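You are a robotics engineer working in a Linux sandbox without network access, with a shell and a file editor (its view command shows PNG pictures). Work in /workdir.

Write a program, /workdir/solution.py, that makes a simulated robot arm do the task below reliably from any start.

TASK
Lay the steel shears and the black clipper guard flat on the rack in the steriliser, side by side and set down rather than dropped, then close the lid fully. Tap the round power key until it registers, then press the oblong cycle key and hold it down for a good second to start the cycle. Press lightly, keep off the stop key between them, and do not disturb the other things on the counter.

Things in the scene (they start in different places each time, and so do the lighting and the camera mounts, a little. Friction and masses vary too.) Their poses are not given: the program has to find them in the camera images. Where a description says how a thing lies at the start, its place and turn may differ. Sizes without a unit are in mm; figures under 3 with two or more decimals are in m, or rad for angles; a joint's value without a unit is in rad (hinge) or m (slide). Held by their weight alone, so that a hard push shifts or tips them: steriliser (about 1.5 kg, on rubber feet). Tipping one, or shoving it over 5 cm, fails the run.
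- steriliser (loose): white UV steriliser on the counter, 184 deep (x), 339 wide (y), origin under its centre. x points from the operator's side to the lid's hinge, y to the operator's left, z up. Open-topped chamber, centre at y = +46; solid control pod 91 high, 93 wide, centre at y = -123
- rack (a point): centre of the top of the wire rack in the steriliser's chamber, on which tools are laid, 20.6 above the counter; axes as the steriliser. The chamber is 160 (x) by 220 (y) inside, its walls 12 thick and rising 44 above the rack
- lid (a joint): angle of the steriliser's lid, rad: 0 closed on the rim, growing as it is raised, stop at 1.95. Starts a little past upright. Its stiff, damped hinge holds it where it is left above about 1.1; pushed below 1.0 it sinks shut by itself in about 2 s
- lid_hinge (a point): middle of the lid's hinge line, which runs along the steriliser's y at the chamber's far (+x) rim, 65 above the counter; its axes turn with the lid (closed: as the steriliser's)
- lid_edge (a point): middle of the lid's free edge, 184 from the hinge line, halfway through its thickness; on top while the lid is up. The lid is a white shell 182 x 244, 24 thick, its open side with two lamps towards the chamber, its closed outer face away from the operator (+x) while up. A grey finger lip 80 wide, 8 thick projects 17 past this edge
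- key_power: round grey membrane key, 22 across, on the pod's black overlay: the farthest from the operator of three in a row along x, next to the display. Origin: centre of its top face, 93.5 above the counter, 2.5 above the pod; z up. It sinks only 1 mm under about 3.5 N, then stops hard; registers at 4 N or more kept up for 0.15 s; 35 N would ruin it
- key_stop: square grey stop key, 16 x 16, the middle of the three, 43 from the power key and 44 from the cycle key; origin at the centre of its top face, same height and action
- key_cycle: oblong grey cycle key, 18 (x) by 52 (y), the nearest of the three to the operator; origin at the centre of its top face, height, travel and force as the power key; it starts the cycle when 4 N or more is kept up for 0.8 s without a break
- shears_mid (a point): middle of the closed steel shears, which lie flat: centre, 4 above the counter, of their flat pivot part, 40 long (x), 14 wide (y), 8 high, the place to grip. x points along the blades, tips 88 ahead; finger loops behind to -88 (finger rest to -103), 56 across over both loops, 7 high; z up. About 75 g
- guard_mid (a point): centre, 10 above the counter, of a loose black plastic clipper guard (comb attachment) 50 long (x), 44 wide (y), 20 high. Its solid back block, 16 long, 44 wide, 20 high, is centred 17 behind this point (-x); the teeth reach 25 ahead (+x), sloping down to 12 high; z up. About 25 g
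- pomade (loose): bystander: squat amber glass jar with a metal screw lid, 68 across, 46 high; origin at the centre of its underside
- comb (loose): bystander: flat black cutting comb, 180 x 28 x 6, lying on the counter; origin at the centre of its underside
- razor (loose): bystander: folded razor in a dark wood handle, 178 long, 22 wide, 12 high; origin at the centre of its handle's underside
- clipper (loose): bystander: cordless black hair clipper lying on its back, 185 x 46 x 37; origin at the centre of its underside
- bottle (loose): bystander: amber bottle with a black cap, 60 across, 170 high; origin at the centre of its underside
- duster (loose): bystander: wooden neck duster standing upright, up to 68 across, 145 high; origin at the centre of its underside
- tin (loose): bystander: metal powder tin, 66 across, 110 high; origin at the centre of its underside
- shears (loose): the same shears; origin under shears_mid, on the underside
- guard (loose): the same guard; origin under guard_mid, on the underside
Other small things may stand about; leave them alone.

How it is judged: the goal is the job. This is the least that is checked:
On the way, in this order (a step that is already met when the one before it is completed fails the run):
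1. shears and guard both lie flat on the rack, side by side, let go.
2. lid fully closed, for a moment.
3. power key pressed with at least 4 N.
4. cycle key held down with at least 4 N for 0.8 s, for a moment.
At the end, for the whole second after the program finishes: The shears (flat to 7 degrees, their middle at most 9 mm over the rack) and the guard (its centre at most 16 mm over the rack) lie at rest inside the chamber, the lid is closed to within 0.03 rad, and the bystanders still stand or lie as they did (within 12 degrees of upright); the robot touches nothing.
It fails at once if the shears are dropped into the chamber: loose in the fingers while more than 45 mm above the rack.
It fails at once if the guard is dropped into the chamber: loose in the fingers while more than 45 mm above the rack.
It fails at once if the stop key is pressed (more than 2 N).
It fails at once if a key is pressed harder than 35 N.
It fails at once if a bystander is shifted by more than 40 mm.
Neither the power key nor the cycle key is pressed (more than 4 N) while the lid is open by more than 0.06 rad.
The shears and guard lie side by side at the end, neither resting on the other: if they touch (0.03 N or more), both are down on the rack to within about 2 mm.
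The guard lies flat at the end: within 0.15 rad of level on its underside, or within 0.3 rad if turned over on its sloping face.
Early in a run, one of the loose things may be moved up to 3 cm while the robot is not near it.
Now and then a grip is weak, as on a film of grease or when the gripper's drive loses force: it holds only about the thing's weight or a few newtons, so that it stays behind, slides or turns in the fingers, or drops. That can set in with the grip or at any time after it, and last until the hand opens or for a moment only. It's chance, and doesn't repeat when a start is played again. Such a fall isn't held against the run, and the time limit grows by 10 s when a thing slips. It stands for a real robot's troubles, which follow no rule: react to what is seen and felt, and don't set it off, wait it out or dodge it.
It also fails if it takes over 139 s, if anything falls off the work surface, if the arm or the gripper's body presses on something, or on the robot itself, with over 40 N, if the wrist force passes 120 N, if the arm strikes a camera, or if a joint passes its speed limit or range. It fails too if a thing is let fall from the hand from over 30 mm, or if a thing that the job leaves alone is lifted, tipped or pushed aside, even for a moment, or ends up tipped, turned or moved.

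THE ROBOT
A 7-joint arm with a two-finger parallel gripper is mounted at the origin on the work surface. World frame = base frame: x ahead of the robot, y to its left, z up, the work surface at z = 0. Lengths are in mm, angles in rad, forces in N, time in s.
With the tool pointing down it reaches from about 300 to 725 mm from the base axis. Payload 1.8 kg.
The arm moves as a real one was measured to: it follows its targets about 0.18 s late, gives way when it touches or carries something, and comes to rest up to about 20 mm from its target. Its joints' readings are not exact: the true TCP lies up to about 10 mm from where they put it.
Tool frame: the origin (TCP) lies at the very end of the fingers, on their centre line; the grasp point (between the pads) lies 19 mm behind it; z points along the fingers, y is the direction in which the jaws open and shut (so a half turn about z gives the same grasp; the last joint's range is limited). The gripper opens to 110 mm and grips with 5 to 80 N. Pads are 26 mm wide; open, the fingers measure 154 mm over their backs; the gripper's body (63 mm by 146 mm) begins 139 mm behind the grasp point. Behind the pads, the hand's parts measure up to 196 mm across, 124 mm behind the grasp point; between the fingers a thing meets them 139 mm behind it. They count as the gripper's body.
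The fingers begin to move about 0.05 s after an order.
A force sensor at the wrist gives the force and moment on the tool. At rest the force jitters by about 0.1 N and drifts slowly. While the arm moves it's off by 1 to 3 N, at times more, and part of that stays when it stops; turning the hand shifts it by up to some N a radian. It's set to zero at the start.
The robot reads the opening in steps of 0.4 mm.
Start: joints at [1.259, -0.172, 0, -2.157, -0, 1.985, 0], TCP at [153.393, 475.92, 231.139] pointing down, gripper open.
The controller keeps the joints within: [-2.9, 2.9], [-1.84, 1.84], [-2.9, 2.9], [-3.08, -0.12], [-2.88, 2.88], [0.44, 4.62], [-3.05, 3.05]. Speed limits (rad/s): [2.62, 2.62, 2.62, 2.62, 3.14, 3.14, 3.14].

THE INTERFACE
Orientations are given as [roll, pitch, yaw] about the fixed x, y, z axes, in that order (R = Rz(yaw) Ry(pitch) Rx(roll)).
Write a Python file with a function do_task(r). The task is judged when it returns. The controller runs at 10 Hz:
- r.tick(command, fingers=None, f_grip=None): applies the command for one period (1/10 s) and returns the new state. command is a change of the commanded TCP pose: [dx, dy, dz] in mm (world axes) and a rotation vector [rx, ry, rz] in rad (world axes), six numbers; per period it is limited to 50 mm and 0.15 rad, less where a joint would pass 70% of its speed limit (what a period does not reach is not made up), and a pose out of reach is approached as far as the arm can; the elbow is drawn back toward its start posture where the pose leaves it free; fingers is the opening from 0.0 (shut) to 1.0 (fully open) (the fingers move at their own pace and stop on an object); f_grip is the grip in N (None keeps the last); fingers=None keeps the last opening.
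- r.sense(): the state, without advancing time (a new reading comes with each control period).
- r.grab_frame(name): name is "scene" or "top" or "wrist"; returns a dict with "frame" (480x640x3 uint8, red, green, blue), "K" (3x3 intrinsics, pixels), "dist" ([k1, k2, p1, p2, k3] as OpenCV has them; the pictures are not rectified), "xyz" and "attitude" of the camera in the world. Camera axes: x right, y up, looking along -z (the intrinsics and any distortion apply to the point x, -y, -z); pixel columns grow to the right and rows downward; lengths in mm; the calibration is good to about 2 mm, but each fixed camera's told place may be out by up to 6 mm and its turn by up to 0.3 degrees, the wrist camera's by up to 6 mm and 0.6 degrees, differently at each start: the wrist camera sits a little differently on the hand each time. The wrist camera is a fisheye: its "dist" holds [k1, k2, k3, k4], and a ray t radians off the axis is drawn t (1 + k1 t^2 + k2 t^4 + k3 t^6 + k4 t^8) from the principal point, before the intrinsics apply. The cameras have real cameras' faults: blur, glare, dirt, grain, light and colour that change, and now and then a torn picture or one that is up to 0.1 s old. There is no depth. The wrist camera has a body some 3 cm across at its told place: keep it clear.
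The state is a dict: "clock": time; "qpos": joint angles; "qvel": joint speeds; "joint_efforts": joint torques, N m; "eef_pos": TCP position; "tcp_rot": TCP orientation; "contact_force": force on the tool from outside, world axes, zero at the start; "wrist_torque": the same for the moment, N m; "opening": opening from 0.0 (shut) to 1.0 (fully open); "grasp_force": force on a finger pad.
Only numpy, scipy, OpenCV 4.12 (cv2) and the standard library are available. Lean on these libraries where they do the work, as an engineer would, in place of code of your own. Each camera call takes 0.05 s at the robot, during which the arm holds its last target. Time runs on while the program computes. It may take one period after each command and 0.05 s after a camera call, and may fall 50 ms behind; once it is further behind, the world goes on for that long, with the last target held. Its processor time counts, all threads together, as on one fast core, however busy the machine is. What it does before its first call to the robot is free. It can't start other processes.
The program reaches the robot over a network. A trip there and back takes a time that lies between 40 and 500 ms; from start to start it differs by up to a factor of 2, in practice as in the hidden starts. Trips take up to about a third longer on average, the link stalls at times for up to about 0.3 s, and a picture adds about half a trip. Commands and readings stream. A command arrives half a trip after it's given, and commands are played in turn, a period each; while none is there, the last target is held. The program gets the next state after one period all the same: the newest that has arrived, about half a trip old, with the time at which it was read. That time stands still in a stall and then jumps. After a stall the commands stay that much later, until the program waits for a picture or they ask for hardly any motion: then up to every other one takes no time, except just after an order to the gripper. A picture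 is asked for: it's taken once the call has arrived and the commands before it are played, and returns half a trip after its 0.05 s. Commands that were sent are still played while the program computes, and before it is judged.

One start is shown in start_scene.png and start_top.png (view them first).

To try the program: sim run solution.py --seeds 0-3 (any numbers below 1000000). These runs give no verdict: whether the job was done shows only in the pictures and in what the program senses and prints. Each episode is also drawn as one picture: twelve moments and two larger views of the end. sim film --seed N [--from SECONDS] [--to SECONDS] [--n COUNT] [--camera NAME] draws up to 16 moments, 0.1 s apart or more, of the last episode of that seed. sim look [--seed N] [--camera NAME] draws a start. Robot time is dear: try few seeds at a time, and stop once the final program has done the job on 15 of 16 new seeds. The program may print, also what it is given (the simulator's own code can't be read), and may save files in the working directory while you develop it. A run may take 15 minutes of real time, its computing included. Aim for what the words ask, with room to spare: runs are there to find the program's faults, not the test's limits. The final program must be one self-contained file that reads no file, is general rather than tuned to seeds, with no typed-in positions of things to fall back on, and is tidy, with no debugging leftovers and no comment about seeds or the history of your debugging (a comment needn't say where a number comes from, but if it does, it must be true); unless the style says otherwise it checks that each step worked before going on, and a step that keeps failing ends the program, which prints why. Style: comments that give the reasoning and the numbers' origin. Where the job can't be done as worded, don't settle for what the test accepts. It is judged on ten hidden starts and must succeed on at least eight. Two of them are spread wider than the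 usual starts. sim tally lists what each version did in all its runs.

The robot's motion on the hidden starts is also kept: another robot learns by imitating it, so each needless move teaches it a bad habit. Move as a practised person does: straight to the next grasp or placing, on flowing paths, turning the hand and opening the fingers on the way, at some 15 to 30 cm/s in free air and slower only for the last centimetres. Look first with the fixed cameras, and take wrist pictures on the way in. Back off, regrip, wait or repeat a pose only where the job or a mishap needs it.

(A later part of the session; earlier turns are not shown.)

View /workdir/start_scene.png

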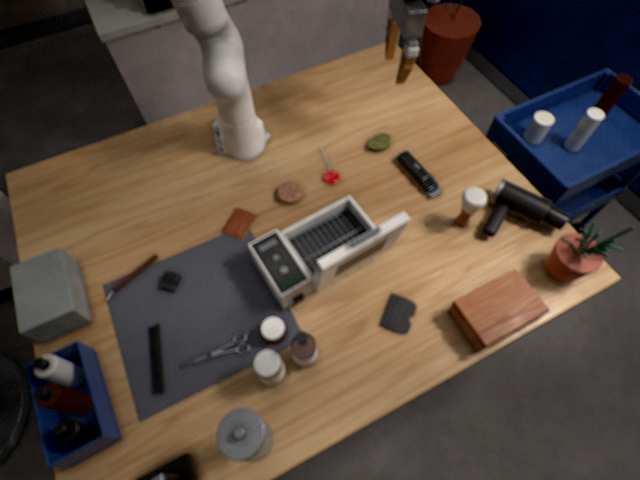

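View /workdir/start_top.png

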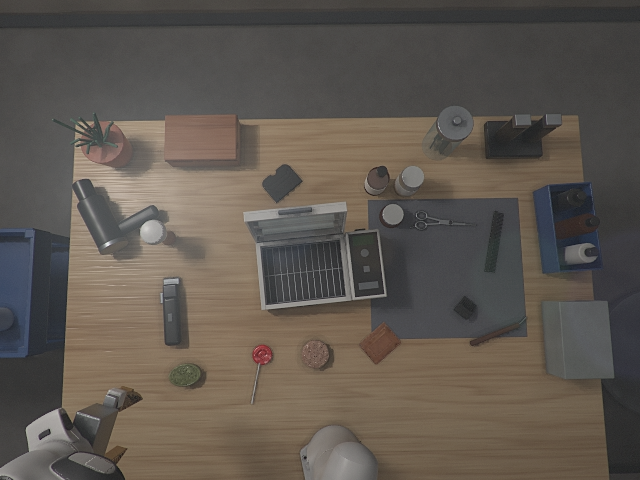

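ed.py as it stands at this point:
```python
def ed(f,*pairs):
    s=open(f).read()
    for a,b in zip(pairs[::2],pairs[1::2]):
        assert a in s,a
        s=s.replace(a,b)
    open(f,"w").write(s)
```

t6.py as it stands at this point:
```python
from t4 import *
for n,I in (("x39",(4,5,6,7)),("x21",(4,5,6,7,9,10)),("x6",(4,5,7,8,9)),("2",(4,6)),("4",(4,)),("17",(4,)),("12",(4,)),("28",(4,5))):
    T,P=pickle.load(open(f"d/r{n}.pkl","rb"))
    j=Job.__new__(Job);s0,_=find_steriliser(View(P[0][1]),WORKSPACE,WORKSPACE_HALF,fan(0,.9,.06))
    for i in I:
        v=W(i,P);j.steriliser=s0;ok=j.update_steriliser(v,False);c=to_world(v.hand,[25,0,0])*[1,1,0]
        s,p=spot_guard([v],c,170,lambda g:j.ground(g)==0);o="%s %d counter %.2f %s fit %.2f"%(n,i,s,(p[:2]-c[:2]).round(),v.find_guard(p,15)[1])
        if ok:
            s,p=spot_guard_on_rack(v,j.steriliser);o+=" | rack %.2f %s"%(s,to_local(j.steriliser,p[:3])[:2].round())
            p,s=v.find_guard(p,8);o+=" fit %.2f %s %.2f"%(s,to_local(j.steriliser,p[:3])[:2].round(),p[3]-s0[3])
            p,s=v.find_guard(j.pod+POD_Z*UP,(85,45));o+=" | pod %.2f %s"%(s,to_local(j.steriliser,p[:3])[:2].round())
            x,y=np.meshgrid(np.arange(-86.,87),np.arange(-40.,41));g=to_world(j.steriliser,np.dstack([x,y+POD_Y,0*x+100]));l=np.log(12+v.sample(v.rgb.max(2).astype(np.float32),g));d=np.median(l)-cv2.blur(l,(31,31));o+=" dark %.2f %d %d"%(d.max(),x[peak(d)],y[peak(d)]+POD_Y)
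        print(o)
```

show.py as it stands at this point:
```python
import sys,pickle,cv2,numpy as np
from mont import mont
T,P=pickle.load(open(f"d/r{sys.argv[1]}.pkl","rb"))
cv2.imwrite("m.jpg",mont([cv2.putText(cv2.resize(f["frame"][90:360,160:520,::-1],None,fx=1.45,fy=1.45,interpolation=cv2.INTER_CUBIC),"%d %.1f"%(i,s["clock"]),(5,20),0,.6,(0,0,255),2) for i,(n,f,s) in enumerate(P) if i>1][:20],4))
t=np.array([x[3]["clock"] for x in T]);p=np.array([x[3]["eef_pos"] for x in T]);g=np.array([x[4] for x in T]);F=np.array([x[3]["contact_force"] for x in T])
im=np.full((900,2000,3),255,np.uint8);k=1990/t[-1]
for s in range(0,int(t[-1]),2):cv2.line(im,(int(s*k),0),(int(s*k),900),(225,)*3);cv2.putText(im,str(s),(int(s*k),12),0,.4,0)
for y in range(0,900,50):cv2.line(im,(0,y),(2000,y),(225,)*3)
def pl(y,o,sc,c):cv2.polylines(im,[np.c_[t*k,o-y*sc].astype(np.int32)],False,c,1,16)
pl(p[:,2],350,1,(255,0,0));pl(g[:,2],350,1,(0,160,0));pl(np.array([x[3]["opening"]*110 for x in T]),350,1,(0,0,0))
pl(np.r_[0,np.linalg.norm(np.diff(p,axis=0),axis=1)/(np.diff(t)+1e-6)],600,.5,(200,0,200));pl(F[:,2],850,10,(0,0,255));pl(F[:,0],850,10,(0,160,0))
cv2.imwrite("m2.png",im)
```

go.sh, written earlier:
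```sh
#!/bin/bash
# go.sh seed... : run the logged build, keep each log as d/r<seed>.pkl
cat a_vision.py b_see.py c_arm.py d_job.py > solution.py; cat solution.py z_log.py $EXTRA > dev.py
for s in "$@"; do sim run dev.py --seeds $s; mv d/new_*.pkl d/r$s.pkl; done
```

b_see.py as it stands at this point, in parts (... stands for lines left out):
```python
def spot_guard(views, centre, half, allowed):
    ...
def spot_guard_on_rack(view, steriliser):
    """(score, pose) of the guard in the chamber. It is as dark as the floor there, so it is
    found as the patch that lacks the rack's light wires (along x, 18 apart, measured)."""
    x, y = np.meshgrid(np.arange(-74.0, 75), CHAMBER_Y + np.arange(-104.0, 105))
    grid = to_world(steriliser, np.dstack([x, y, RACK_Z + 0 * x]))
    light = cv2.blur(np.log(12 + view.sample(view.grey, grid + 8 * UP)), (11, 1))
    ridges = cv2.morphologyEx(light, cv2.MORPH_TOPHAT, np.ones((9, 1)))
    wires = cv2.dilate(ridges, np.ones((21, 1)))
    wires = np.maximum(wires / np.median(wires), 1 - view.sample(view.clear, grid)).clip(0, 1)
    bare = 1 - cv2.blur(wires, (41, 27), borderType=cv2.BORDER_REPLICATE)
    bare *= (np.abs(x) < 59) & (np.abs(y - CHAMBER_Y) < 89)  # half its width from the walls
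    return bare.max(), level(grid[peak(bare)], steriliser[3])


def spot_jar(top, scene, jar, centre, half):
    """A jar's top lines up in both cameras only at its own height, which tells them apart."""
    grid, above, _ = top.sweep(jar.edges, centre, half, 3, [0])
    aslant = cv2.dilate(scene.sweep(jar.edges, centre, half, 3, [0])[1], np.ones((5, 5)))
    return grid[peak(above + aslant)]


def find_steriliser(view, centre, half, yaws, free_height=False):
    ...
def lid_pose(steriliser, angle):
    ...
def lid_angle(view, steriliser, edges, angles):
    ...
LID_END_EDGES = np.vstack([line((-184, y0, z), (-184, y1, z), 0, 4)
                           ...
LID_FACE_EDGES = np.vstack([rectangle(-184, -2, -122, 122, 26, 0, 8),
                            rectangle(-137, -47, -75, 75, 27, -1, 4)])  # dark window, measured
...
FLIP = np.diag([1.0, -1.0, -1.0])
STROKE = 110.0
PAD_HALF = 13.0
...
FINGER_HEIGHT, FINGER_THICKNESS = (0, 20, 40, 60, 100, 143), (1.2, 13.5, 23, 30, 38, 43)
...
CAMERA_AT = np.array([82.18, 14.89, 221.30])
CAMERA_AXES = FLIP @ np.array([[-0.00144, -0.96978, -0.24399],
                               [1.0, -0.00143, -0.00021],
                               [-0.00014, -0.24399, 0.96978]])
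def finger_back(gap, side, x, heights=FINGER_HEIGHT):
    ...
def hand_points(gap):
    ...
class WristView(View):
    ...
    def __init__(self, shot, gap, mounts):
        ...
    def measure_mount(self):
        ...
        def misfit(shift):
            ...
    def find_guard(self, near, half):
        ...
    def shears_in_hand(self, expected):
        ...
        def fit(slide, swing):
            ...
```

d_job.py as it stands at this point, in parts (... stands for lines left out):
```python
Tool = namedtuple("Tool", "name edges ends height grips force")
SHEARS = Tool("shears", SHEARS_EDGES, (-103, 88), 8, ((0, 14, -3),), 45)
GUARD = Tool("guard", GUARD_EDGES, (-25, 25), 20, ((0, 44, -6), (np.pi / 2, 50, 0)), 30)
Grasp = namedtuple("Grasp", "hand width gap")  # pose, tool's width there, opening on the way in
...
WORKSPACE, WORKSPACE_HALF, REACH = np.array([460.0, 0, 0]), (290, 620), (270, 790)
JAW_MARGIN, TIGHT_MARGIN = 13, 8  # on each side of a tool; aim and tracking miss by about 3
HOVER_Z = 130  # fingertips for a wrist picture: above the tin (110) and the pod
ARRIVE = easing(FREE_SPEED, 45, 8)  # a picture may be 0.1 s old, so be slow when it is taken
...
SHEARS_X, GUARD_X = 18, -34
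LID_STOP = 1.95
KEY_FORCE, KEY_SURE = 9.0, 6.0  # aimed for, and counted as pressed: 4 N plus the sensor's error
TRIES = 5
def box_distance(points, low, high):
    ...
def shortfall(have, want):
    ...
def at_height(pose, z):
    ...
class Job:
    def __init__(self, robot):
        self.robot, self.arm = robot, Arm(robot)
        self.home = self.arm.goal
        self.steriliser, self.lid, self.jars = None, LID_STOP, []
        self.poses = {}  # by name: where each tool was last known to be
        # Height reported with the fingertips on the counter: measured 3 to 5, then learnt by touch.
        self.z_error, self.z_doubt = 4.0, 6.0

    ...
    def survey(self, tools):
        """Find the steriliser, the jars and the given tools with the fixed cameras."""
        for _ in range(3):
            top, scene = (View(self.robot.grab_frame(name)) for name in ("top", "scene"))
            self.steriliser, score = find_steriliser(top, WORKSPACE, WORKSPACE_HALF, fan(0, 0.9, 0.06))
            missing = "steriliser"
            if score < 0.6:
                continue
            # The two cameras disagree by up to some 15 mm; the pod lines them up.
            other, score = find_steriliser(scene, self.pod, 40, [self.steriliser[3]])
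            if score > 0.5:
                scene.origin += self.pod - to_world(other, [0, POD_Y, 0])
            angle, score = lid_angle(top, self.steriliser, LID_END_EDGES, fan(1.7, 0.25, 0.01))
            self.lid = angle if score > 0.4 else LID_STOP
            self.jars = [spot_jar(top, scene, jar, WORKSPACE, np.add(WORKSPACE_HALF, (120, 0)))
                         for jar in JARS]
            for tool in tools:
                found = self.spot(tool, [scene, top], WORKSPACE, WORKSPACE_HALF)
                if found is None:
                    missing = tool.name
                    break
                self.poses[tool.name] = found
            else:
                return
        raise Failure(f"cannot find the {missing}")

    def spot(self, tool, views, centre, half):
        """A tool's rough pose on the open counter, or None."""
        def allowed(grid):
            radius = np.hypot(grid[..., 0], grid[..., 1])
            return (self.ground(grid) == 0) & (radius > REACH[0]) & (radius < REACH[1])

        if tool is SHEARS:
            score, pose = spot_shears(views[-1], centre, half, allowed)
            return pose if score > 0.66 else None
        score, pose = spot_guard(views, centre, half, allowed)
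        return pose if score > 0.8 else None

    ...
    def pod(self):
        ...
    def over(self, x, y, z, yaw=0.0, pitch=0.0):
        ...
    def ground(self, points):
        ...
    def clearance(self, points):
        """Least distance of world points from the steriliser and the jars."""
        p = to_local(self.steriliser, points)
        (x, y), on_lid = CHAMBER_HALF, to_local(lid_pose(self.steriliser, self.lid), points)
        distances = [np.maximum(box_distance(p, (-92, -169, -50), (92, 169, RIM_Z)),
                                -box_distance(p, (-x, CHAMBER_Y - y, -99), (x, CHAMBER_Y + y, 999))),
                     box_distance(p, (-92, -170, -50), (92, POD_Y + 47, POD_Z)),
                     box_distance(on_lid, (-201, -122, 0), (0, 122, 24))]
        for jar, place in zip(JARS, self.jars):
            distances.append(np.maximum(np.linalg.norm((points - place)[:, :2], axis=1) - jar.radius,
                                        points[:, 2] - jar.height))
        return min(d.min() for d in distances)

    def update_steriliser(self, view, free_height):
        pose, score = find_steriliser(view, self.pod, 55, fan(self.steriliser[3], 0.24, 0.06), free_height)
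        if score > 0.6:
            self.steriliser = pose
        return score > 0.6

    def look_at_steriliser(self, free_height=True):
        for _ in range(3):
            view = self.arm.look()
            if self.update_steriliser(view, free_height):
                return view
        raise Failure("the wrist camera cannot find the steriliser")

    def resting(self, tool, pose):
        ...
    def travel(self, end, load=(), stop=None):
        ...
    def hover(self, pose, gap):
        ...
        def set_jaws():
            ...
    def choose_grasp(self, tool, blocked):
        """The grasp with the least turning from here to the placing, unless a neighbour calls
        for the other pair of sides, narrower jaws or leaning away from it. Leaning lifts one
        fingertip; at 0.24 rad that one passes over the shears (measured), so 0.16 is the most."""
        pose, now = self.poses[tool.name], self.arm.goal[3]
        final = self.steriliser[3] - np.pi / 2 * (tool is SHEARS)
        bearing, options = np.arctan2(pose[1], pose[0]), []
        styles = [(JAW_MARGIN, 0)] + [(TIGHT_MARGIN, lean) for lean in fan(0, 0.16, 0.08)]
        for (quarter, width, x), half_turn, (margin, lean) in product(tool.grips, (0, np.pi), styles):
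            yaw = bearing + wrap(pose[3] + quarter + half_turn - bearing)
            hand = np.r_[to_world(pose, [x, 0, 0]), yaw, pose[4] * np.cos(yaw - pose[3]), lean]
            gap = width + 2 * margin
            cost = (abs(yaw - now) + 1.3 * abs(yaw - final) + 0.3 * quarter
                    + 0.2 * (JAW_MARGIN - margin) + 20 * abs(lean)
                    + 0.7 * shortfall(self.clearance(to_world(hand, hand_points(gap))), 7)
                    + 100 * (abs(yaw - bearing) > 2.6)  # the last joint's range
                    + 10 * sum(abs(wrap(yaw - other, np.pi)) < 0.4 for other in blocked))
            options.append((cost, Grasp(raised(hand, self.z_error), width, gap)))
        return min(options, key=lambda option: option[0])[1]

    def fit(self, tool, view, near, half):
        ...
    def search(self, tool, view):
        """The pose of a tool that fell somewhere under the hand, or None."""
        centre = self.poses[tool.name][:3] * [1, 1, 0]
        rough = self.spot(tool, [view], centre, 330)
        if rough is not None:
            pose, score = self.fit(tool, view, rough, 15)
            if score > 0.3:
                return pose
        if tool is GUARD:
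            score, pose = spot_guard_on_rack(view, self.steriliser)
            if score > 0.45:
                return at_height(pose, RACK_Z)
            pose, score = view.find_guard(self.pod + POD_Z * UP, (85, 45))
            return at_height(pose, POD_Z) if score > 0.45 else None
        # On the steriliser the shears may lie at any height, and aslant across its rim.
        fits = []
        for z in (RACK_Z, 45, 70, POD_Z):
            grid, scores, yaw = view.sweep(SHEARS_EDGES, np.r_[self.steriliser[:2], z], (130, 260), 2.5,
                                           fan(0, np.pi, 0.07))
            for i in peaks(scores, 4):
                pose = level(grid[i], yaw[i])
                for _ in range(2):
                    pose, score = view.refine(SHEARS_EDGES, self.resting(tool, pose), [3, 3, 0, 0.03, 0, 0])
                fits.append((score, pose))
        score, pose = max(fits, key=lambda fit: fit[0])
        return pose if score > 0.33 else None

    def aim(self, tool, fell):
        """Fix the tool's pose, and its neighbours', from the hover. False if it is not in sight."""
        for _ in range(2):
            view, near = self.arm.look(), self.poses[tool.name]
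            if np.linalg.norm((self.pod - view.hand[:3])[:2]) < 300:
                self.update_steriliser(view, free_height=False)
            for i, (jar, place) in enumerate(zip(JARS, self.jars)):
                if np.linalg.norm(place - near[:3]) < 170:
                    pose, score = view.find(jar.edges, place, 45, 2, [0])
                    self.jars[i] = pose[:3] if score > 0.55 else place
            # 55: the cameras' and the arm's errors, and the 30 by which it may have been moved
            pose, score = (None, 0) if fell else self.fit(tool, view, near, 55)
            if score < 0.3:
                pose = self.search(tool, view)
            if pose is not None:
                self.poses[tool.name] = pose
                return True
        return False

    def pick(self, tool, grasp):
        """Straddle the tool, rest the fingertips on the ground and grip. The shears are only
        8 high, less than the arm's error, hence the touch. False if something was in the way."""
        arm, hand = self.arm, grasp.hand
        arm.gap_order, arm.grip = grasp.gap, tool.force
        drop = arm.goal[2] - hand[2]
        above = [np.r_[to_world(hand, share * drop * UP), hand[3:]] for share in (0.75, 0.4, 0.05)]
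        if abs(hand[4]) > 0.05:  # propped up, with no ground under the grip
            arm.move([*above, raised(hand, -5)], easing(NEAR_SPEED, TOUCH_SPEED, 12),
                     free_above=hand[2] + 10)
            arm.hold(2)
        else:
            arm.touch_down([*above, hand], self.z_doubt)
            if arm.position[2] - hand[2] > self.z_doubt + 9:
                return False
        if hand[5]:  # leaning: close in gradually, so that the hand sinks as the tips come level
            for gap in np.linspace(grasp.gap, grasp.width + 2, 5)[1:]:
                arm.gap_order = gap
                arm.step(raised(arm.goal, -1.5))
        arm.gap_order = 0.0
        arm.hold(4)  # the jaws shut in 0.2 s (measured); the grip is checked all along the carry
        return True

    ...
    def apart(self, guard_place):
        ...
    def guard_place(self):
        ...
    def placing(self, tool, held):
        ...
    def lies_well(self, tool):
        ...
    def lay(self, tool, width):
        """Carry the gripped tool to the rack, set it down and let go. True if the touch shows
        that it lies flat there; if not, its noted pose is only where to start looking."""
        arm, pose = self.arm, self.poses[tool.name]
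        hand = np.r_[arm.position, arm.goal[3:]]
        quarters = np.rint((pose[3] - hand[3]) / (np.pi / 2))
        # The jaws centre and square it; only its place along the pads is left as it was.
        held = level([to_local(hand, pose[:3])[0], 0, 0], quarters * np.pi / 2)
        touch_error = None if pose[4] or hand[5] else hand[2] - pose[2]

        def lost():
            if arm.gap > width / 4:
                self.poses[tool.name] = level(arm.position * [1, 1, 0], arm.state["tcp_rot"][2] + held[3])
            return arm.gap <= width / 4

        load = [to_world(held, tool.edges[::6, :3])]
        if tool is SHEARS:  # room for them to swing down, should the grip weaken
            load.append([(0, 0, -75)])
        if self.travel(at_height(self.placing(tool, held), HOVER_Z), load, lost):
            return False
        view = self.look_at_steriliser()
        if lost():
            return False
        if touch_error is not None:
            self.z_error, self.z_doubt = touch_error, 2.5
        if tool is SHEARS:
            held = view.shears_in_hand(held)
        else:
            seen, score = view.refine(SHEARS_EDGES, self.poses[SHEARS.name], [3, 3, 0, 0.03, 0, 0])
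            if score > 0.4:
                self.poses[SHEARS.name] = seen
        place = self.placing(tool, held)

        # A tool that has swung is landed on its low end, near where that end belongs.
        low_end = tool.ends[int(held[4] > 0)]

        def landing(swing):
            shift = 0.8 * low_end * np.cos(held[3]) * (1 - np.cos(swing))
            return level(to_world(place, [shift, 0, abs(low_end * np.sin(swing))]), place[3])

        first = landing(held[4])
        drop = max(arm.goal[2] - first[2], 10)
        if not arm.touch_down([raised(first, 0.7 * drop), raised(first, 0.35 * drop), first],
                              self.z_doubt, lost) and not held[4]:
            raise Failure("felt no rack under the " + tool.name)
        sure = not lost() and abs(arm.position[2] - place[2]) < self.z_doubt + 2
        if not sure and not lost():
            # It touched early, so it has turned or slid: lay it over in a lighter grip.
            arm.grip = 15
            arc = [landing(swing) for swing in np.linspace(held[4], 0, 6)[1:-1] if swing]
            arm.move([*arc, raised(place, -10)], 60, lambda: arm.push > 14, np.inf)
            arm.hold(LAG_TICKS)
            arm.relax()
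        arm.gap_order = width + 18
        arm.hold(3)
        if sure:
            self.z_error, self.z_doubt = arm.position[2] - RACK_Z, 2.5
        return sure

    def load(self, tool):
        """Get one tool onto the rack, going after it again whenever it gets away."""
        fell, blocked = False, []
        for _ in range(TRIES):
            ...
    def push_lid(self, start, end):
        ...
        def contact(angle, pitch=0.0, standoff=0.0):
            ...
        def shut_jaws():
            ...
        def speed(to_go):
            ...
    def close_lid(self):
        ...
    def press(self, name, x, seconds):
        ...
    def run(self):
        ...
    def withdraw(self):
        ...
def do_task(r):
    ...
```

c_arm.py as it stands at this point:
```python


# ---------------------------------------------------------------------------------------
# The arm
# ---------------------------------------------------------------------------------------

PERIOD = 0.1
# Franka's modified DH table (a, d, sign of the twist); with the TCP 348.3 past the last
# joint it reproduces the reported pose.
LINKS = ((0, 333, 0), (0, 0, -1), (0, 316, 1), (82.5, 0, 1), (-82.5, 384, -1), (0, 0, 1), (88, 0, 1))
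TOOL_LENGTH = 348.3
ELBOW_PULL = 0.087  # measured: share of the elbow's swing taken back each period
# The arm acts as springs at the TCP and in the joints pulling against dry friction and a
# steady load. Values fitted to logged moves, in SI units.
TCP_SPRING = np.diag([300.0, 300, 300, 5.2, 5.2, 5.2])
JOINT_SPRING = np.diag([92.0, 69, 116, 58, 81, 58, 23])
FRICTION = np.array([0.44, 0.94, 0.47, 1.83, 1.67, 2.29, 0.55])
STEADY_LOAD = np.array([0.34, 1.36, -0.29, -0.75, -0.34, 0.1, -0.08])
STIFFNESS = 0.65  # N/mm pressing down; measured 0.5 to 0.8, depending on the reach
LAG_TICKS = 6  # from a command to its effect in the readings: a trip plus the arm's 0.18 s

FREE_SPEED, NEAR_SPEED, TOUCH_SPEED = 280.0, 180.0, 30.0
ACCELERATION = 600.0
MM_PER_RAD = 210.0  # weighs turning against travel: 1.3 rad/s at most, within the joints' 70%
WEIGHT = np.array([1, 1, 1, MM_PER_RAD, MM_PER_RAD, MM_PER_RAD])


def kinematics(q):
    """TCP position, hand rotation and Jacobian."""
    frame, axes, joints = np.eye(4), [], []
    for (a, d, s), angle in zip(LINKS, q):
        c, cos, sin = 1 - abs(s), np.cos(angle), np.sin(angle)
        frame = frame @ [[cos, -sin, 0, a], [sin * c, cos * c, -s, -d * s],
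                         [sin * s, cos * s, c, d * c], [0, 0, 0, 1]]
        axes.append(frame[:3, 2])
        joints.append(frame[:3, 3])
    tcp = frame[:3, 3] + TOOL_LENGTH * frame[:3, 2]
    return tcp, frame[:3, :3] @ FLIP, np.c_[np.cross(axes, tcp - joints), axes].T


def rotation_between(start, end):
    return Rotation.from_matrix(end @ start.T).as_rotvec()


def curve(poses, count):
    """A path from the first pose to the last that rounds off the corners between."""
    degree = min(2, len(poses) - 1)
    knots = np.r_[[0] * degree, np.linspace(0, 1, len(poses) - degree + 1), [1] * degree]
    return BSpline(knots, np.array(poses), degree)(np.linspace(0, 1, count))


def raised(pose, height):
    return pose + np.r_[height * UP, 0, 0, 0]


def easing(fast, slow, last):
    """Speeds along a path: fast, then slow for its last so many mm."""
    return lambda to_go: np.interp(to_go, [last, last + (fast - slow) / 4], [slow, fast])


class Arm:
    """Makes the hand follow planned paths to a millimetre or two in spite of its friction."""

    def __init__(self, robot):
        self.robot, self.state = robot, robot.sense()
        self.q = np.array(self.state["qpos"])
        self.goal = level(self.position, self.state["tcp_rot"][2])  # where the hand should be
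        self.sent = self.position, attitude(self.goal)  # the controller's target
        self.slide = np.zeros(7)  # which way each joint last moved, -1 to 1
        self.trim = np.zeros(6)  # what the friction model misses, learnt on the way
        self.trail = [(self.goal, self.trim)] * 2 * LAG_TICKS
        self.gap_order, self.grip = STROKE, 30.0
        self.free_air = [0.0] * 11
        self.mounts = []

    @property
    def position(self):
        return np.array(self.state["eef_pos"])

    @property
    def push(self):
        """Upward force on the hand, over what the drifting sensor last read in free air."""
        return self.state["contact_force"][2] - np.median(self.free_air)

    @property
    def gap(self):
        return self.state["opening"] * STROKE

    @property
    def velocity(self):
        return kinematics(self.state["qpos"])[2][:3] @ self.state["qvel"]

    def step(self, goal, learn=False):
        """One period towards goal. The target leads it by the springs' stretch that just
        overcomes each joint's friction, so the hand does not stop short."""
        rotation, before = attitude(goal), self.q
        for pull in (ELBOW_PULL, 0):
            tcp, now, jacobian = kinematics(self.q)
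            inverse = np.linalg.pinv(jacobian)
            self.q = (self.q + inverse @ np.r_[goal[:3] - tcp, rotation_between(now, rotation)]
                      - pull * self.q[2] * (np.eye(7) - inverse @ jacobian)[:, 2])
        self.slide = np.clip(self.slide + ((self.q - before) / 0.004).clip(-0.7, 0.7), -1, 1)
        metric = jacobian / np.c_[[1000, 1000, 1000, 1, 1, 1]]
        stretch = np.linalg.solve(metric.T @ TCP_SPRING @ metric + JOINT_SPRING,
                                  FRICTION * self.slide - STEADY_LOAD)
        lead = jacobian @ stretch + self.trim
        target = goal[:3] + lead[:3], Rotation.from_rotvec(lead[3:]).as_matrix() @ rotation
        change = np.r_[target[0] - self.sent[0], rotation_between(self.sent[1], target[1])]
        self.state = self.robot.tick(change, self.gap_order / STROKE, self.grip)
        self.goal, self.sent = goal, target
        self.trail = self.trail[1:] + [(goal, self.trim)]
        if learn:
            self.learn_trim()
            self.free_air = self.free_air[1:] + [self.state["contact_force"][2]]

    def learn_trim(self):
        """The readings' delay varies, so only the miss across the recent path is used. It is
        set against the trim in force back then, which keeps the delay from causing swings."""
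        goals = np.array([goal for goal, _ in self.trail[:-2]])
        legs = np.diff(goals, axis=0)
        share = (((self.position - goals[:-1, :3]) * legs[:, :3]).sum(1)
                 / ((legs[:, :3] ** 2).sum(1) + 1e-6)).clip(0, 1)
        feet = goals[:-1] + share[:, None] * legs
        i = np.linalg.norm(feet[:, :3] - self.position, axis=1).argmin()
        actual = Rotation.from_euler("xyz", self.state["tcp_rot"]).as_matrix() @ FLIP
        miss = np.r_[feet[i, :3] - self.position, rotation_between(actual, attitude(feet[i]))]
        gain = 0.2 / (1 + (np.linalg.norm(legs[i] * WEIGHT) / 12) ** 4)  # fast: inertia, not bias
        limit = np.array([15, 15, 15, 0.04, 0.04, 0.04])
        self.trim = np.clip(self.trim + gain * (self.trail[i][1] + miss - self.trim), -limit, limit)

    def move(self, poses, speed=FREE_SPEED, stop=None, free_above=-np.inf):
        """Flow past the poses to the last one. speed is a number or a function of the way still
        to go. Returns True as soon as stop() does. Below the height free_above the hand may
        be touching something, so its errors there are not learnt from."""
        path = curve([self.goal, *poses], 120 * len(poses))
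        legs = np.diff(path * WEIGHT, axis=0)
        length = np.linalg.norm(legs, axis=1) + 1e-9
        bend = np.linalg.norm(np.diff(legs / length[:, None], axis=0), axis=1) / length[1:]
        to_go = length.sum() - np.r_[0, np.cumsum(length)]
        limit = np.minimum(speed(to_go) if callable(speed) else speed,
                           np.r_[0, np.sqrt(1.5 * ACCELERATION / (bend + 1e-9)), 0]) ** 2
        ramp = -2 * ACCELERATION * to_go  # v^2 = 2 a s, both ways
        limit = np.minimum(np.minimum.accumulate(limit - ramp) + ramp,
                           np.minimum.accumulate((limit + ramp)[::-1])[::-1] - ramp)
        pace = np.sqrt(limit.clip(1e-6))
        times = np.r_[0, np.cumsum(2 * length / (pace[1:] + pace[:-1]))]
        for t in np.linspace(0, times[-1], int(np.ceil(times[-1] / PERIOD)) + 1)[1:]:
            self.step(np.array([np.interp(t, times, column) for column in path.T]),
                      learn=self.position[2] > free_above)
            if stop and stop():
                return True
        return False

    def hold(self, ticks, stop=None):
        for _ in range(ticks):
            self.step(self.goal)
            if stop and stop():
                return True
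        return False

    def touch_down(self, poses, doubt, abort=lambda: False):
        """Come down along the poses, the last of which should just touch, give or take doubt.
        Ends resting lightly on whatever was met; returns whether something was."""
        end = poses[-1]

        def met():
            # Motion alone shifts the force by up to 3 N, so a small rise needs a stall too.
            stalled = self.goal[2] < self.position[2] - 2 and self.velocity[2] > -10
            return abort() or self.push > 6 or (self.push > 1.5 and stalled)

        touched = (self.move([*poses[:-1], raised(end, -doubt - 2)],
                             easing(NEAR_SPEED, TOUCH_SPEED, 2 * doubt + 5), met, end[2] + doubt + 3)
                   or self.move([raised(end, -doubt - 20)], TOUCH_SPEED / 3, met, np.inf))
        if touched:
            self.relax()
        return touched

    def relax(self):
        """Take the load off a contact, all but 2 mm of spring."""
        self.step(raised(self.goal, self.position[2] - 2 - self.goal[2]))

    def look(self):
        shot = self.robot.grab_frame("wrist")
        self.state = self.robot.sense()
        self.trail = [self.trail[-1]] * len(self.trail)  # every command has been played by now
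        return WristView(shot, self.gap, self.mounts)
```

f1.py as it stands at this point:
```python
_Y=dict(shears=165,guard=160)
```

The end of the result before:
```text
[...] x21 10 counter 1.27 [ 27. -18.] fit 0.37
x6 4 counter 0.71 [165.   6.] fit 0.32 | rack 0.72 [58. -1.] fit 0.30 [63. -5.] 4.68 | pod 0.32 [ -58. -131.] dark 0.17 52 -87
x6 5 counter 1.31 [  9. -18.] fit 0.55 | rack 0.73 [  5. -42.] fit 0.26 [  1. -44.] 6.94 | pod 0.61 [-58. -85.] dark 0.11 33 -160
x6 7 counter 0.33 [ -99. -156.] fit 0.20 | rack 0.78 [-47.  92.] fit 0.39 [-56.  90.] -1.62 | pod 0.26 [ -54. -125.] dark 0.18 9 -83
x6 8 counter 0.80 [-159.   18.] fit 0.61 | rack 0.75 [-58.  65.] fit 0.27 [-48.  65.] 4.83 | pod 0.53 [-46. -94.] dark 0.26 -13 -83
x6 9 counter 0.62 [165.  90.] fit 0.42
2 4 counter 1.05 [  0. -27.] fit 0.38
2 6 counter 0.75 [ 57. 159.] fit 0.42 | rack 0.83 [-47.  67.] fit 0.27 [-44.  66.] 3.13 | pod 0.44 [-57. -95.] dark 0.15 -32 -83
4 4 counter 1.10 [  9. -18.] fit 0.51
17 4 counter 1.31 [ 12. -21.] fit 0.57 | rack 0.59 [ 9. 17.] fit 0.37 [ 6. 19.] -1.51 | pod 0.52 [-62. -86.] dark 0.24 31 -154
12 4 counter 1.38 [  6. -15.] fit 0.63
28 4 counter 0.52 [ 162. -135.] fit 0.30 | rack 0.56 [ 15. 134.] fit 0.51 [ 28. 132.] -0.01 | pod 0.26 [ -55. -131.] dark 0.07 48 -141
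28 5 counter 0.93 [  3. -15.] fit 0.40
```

```bash
cd /workdir; python3 - <<'E'
from ed import ed
ed("b_see.py","""    bare = 1 - cv2""","""    wires[light > np.median(light) + 0.3] = 1  # walls and glare lack wires too, but are light
    bare = 1 - cv2""",
"def spot_jar(",'''def spot_change(before, after, points):
    """How much darker world points have become between two pictures of a fixed camera. Each
    picture comes with the steriliser's pose in it, and the points are in its frame."""
    old, new = (np.log(12 + view.sample(cv2.GaussianBlur(view.grey, (0, 0), 1), to_world(pose, points)))
                for view, pose in (before, after))
    return old - new - np.median(old - new)


def spot_jar('''.replace("world points","points"))
ed("c_arm.py","""            # Motion alone shifts the force by up to 3 N, so a small rise needs a stall too.
            stalled = self.goal[2] < self.position[2] - 2 and self.velocity[2] > -10
""","""            # Motion alone shifts the force by 3 N or so, so a small rise only counts if the
            # hand has also stalled at about the expected height.
            stalled = self.goal[2] + 2 < self.position[2] < end[2] + doubt + 2 and self.velocity[2] > -8
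""")
ed("d_job.py",
"""            for tool in tools:
                found = self.spot(tool, [scene, top], WORKSPACE, WORKSPACE_HALF)
""","""            self.first_top = self.first_top or (top, self.steriliser)
            for tool in tools:
                found = self.spot(tool, [scene, top], WORKSPACE, WORKSPACE_HALF)
                if found is None and tool is GUARD and GUARD.name in self.poses:
                    found = self.guard_on_steriliser(top)
""",
"        self.poses = {}","        self.first_top = None  # the top picture, and the steriliser's pose, before any loading\n        self.poses = {}",
"""            return (self.ground(grid) == 0) & (radius > REACH[0]) & (radius < REACH[1])
""","""            from_jars = np.min([np.linalg.norm(grid - place, axis=-1) for place in self.jars], axis=0)
            return (self.ground(grid) == 0) & (radius > REACH[0]) & (radius < REACH[1]) & (from_jars > 35)
""",
"""        return pose if score > 0.8 else None
""",'''        return pose if score > (0.8 if len(views) > 1 else 0.9) else None

    def guard_on_steriliser(self, top):
        """Where the steriliser has gained a dark patch of the guard's size, or None."""
        x, y = np.meshgrid(np.arange(-90.0, 91, 2), np.arange(-168.0, 169, 2))
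        points = np.dstack([x, y, 0 * x])
        points[..., 2] = self.ground(to_world(self.steriliser, points))
        darker = spot_change(self.first_top, (top, self.steriliser), points + 10 * UP)
        patch = cv2.GaussianBlur(darker.clip(0, 0.6), (0, 0), 8, borderType=cv2.BORDER_CONSTANT)
        place = level(to_world(self.steriliser, points[peak(patch)]), self.steriliser[3])
        return place if patch.max() > 0.08 else None
''',
"""        rough = self.spot(tool, [view], centre, 330)
""","""        # Shears bounce far but look like nothing else; much looks like the guard when seen aslant.
        rough = self.spot(tool, [view], centre, 330 if tool is SHEARS else 100)
""",
"""            if score > 0.45:
                return at_height(pose, RACK_Z)
            pose, score = view.find_guard(self.pod + POD_Z * UP, (85, 45))
            return at_height(pose, POD_Z) if score > 0.45 else None
""","""            near = np.linalg.norm(pose[:2] - centre[:2]) < 130
            return at_height(pose, RACK_Z) if near and score > 0.7 else None  # on edge it hides less
""",
"""            pose, score = (None, 0) if fell else self.fit(tool, view, near, 55)
            if score < 0.3:
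""","""            pose, score = (None, 0) if fell else self.fit(tool, view, near, 10 if near[2] else 55)
            if score < (0.15 if near[2] else 0.3):
""",
"""            view, near = self.arm.look(), self.poses[tool.name]
            if np.linalg.norm((self.pod - view.hand[:3])[:2]) < 300:
                self.update_steriliser(view, free_height=False)
""","""            view = self.arm.look()
            if np.linalg.norm((self.pod - view.hand[:3])[:2]) < 300:
                self.update_steriliser(view, free_height=False)
            near = self.poses[tool.name]
""",
"""    def update_steriliser(""",'''    def set_steriliser(self, new):
        """Take a new estimate of its pose; the tools that lie on it keep their places on it."""
        for name, pose in self.poses.items():
            if pose[2] > 0:
                place = to_world(new, to_local(self.steriliser, pose[:3]))
                self.poses[name] = np.r_[place[:2], pose[2], pose[3] + new[3] - self.steriliser[3], pose[4:]]
        self.steriliser = new

    def update_steriliser(''',"            self.steriliser = pose\n","            self.set_steriliser(pose)\n",
"self.steriliser, score = find","pose, score = find","""                continue
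            # The two""","""                continue
            self.set_steriliser(pose)
            # The two""",
"""        if abs(hand[4]) > 0.05:  # propped up, with no ground under the grip
            arm.move([*above, raised(hand, -5)], easing(NEAR_SPEED, TOUCH_SPEED, 12),
                     free_above=hand[2] + 10)
""","""        on_pod = self.ground(hand[:3]) == POD_Z
        if on_pod or abs(hand[4]) > 0.05:
            # No touching after a fall among the keys, or when propped up with nothing below.
            end = at_height(hand, KEY_Z + 2.5 + self.z_error) if on_pod else raised(hand, -5)
            arm.move([*above[:2], end], easing(NEAR_SPEED, TOUCH_SPEED, 15), free_above=end[2] + 3)
""",
"pose[4] * np.cos(yaw - pose[3]), lean]","pose[4] * np.cos(yaw - pose[3]), lean]",
"            gap = width + 2 * margin\n","            gap = width + 2 * margin + 12 * (tool is GUARD and pose[2] > 0)  # dark on dark: vaguer\n",
"None if pose[4] or hand[5] else hand[2] - pose[2]","None if pose[2] or hand[5] else hand[2]",
"""            arm.relax()
        arm.gap_order = width + 18
        arm.hold(3)
        if sure:
            self.z_error, self.z_doubt = arm.position[2] - RACK_Z, 2.5
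        return sure
""","""            arm.relax()
            # The guard is too short to be caught on the rim; the shears want a look.
            sure = tool is GUARD and arm.position[2] - place[2] < 8
        elif sure:
            self.z_error = (self.z_error + arm.position[2] - RACK_Z) / 2
        arm.gap_order = width + 18
        arm.hold(3)
        if sure:
            self.poses[tool.name] = at_height(self.poses[tool.name], RACK_Z)
        return sure
""",
"""        # A tool that has swung""","""        if tool is GUARD and arm.gap < 28:
            # It had fallen on edge. Let go tilted well past its tipping angle, atan(20 / 44).
            place[5] = 0.65 * np.sign(to_local(self.steriliser, place[:3])[1] - CHAMBER_Y)
            arm.touch_down([raised(place, 60), raised(place, 8)], 8, lost)
            arm.gap_order = 50
            arm.hold(3)
            return False

        # A tool that has swung""",
"TRIES = 5","TRIES = 6")
E
cat >> z_log.py <<'E'
_spy(Job,"guard_on_steriliser",lambda j,t:j.steriliser)
E
./go.sh; python3 t6.py | grep rack | cut -d'|' -f2 | cut -c1-26 | paste - - -
echo '_Y=dict(shears=165,guard=160)' > f1.py; echo '_Y=dict(shears=150,guard=130)' > f2.py
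EXTRA="f0.py f1.py" ./go.sh 39; python3 show.py 39; cp m.jpg m1.jpg; EXTRA="f0.py f2.py" ./go.sh 21; python3 show.py 21; python3 -c "
import cv2,numpy as np
cv2.imwrite('m.jpg',cv2.resize(np.vstack([cv2.imread(f) for f in ('m1.jpg','m.jpg')]),None,fx=.75,fy=.75,interpolation=3))"
```

View /workdir/m.jpg

```text
seed 39: ran (51.33 s, 2.39 s of it while the program computed)
  peaks (forces smoothed over 0.04 s; joint_speed as a share of its limit): {'wrist_N': 14.22, 'joint_speed': 0.34}
  printed:
      lid_angle (1.78 0.87) 
      spot_shears (1.07 [ 495. -322.5 0. 2.25 0. 0. ]) 
      spot_guard (1.00 [ 508. -219. 0. -1.06 0. 0. ]) 
      fit ([ 498.59 -332.05 0. 2.24 0. 0. ] 0.86) [-1.6 1.61]
      touch_down True (8.62 [ 0.7 1.9 -0.05] 5.06)
      pick True ([ 500.44 -334.41 4. -0.91 0. 0. ] 14 40)
      update_steriliser True [509.09 168.6 -0.01 -0.04]
    The shears slipped; looking where to.
      update_steriliser True [508.88 168.45 -0.01 -0.04]
      spot_shears (0.54 [534.96 -38.21 0. -3.14 0. 0. ]) 
      search [492.59 203.39 20.6 1.62 0. 0. ] 
      update_steriliser False [508.88 168.45 -0.01 -0.04]
      fit ([ 516.32 -215.32 0. 6.62 0. 0. ] 0.40) [-1.58 1.78]
      touch_down True (22.57 [-0.99 1.56 -1. ] 6.01)
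      pick True ([ 510.66 -217.3 4. 0.34 0. 0. ] 44 70)
    The guard slipped; looking where to.
      update_steriliser True [508.24 168.58 -0.01 -0.04]
      spot_guard (0.31 [427.39 113.52 0. -0.21 0. 0. ]) 
      spot_guard_on_rack (0.58 [468.54 304.25 20.59 -0.04 0. 0. ]) 
      search None 
      update_steriliser True [508.31 168.56 -0.01 -0.04]
      spot_guard (0.30 [427.39 113.52 0. 0.64 0. 0. ]) 
      spot_guard_on_rack (0.55 [467.8 304.32 20.59 -0.04 0. 0. ]) 
      search None 
    The guard: not under the hand, searching the whole counter.
      lid_angle (1.77 0.85) 
      spot_guard (0.73 [ 631. -237. 0. 0.13 0. 0. ]) 
      guard_on_steriliser [455.76 294.34 20.6 -0.01 0. 0. ] [501.01 170.07 0. -0.01 0. 0. ]
      update_steriliser True [508.19 166.45 0. -0.04]
      fit ([458.22 292.27 20.6 -0.02 0. 0. ] 0.50) [-1.6 1.75]
      touch_down True (39.65 [-0.72 -1.63 -1.03] 5.03)
      pick True ([458.22 292.27 24.6 -1.59 0. 0. ] 50 88)
    The guard slipped; looking where to.
      update_steriliser True [525.53 168.58 0. -0.12]
      spot_guard (0.60 [353.38 357.88 0. -1.06 0. 0. ]) 
      spot_guard_on_rack (0.78 [534.06 302.49 20.6 -0.12 0. 0. ]) 
      search [534.06 302.49 20.6 -0.12 0. 0. ] 
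      touch_down True (45.38 [ 3.19 -1.27 -0.91] 2.97)
      pick True ([528.11 303.18 24.6 -0.12 0. 0. ] 44 82)
      update_steriliser False [525.53 168.58 0. -0.12]
      update_steriliser False [525.53 168.58 0. -0.12]
      update_steriliser False [525.53 168.58 0. -0.12]
    Stopped: the wrist camera cannot find the steriliser.
seed 39 drawn, picture: /workdir/pics/film_33_39.png
1 run
seed 21: ran (38.15 s, 3.81 s of it while the program computed)
  peaks (forces smoothed over 0.04 s; joint_speed as a share of its limit): {'wrist_N': 16.0, 'joint_speed': 0.42}
  printed:
      lid_angle (1.79 0.80) 
      spot_shears (0.83 [ 582.5 -200. 0. -0.34 0. 0. ]) 
      spot_guard (1.36 [ 451. -513. 0. 1.49 0. 0. ]) 
      fit ([ 583.04 -217.54 0. -0.37 0. 0. ] 0.77) [-1.4 0.26]
      touch_down True (8.65 [-0.09 1.73 -0.25] 9.90)
      pick True ([ 580.25 -216.45 4. -0.37 0. 0. ] 14 40)
    The shears slipped; looking where to.
      update_steriliser True [510.33 229.49 0. -0.12]
      spot_shears (0.54 [525.33 49.32 0. 3.09 0. 0. ]) 
      search [598. 233.64 77.97 1.49 0.14 0. ] 
      pick True ([597.77 230.68 82.39 -1.65 -0.14 0. ] 14 40)
    The shears slipped; looking where to.
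      update_steriliser True [511.03 229.97 0. -0.12]
      spot_shears (0.56 [514.89 43.5 0. 3.09 0. 0. ]) 
      search [612.22 321.84 65. -1.75 0. 0. ] 
      touch_down True (23.64 [-0.88 4.19 10.79] 2.37)
      pick True ([612.77 324.79 69. -1.75 0. 0. ] 14 40)
    The shears slipped; looking where to.
      update_steriliser True [509.91 223.83 0. -0.08]
      spot_shears (0.50 [569.7 17.39 0. -1.74 0. 0. ]) 
      search [513.55 178.74 43.54 3.12 0.28 0. ] 
      update_steriliser True [515.34 229.21 0. -0.13]
      fit ([509.79 172.69 43.54 2.98 0. 0. ] 0.36) [-1.16 0.17]
      touch_down True (32.18 [ 4.11 8.94 17.99] 9.37)
      pick False ([512.75 172.22 47.54 -0.16 0. -0.16] 14 30)
    The shears: the fingers met something on the way down.
      update_steriliser True [515.97 229.62 0. -0.14]
      fit ([510.9 170.72 43.54 3. 0. 0. ] 0.35) [-1.19 0.28]
      touch_down True (35.42 [ 6.23 14.53 18.07] 4.95)
      pick False ([513.87 170.3 47.54 -0.14 0. -0.08] 14 30)
    The shears: the fingers met something on the way down.
    Stopped: could not lay the shears on the rack in 6 tries.
seed 21 drawn, picture: /workdir/pics/film_34_21.png
1 run
Traceback (most recent call last):
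  File "/workdir/t6.py", line 6, in <module>
    v=W(i,P);j.steriliser=s0;ok=j.update_steriliser(v,False);c=to_world(v.hand,[25,0,0])*[1,1,0]
                                ~~~~~~~~~~~~~~~~~~~^^^^^^^^^
  File "/workdir/solution.py", line 780, in update_steriliser
    self.set_steriliser(pose)
    ~~~~~~~~~~~~~~~~~~~^^^^^^
  File "/workdir/solution.py", line 771, in set_steriliser
    for name, pose in self.poses.items():
                      ^^^^^^^^^^
AttributeError: 'Job' object has no attribute 'poses'
```

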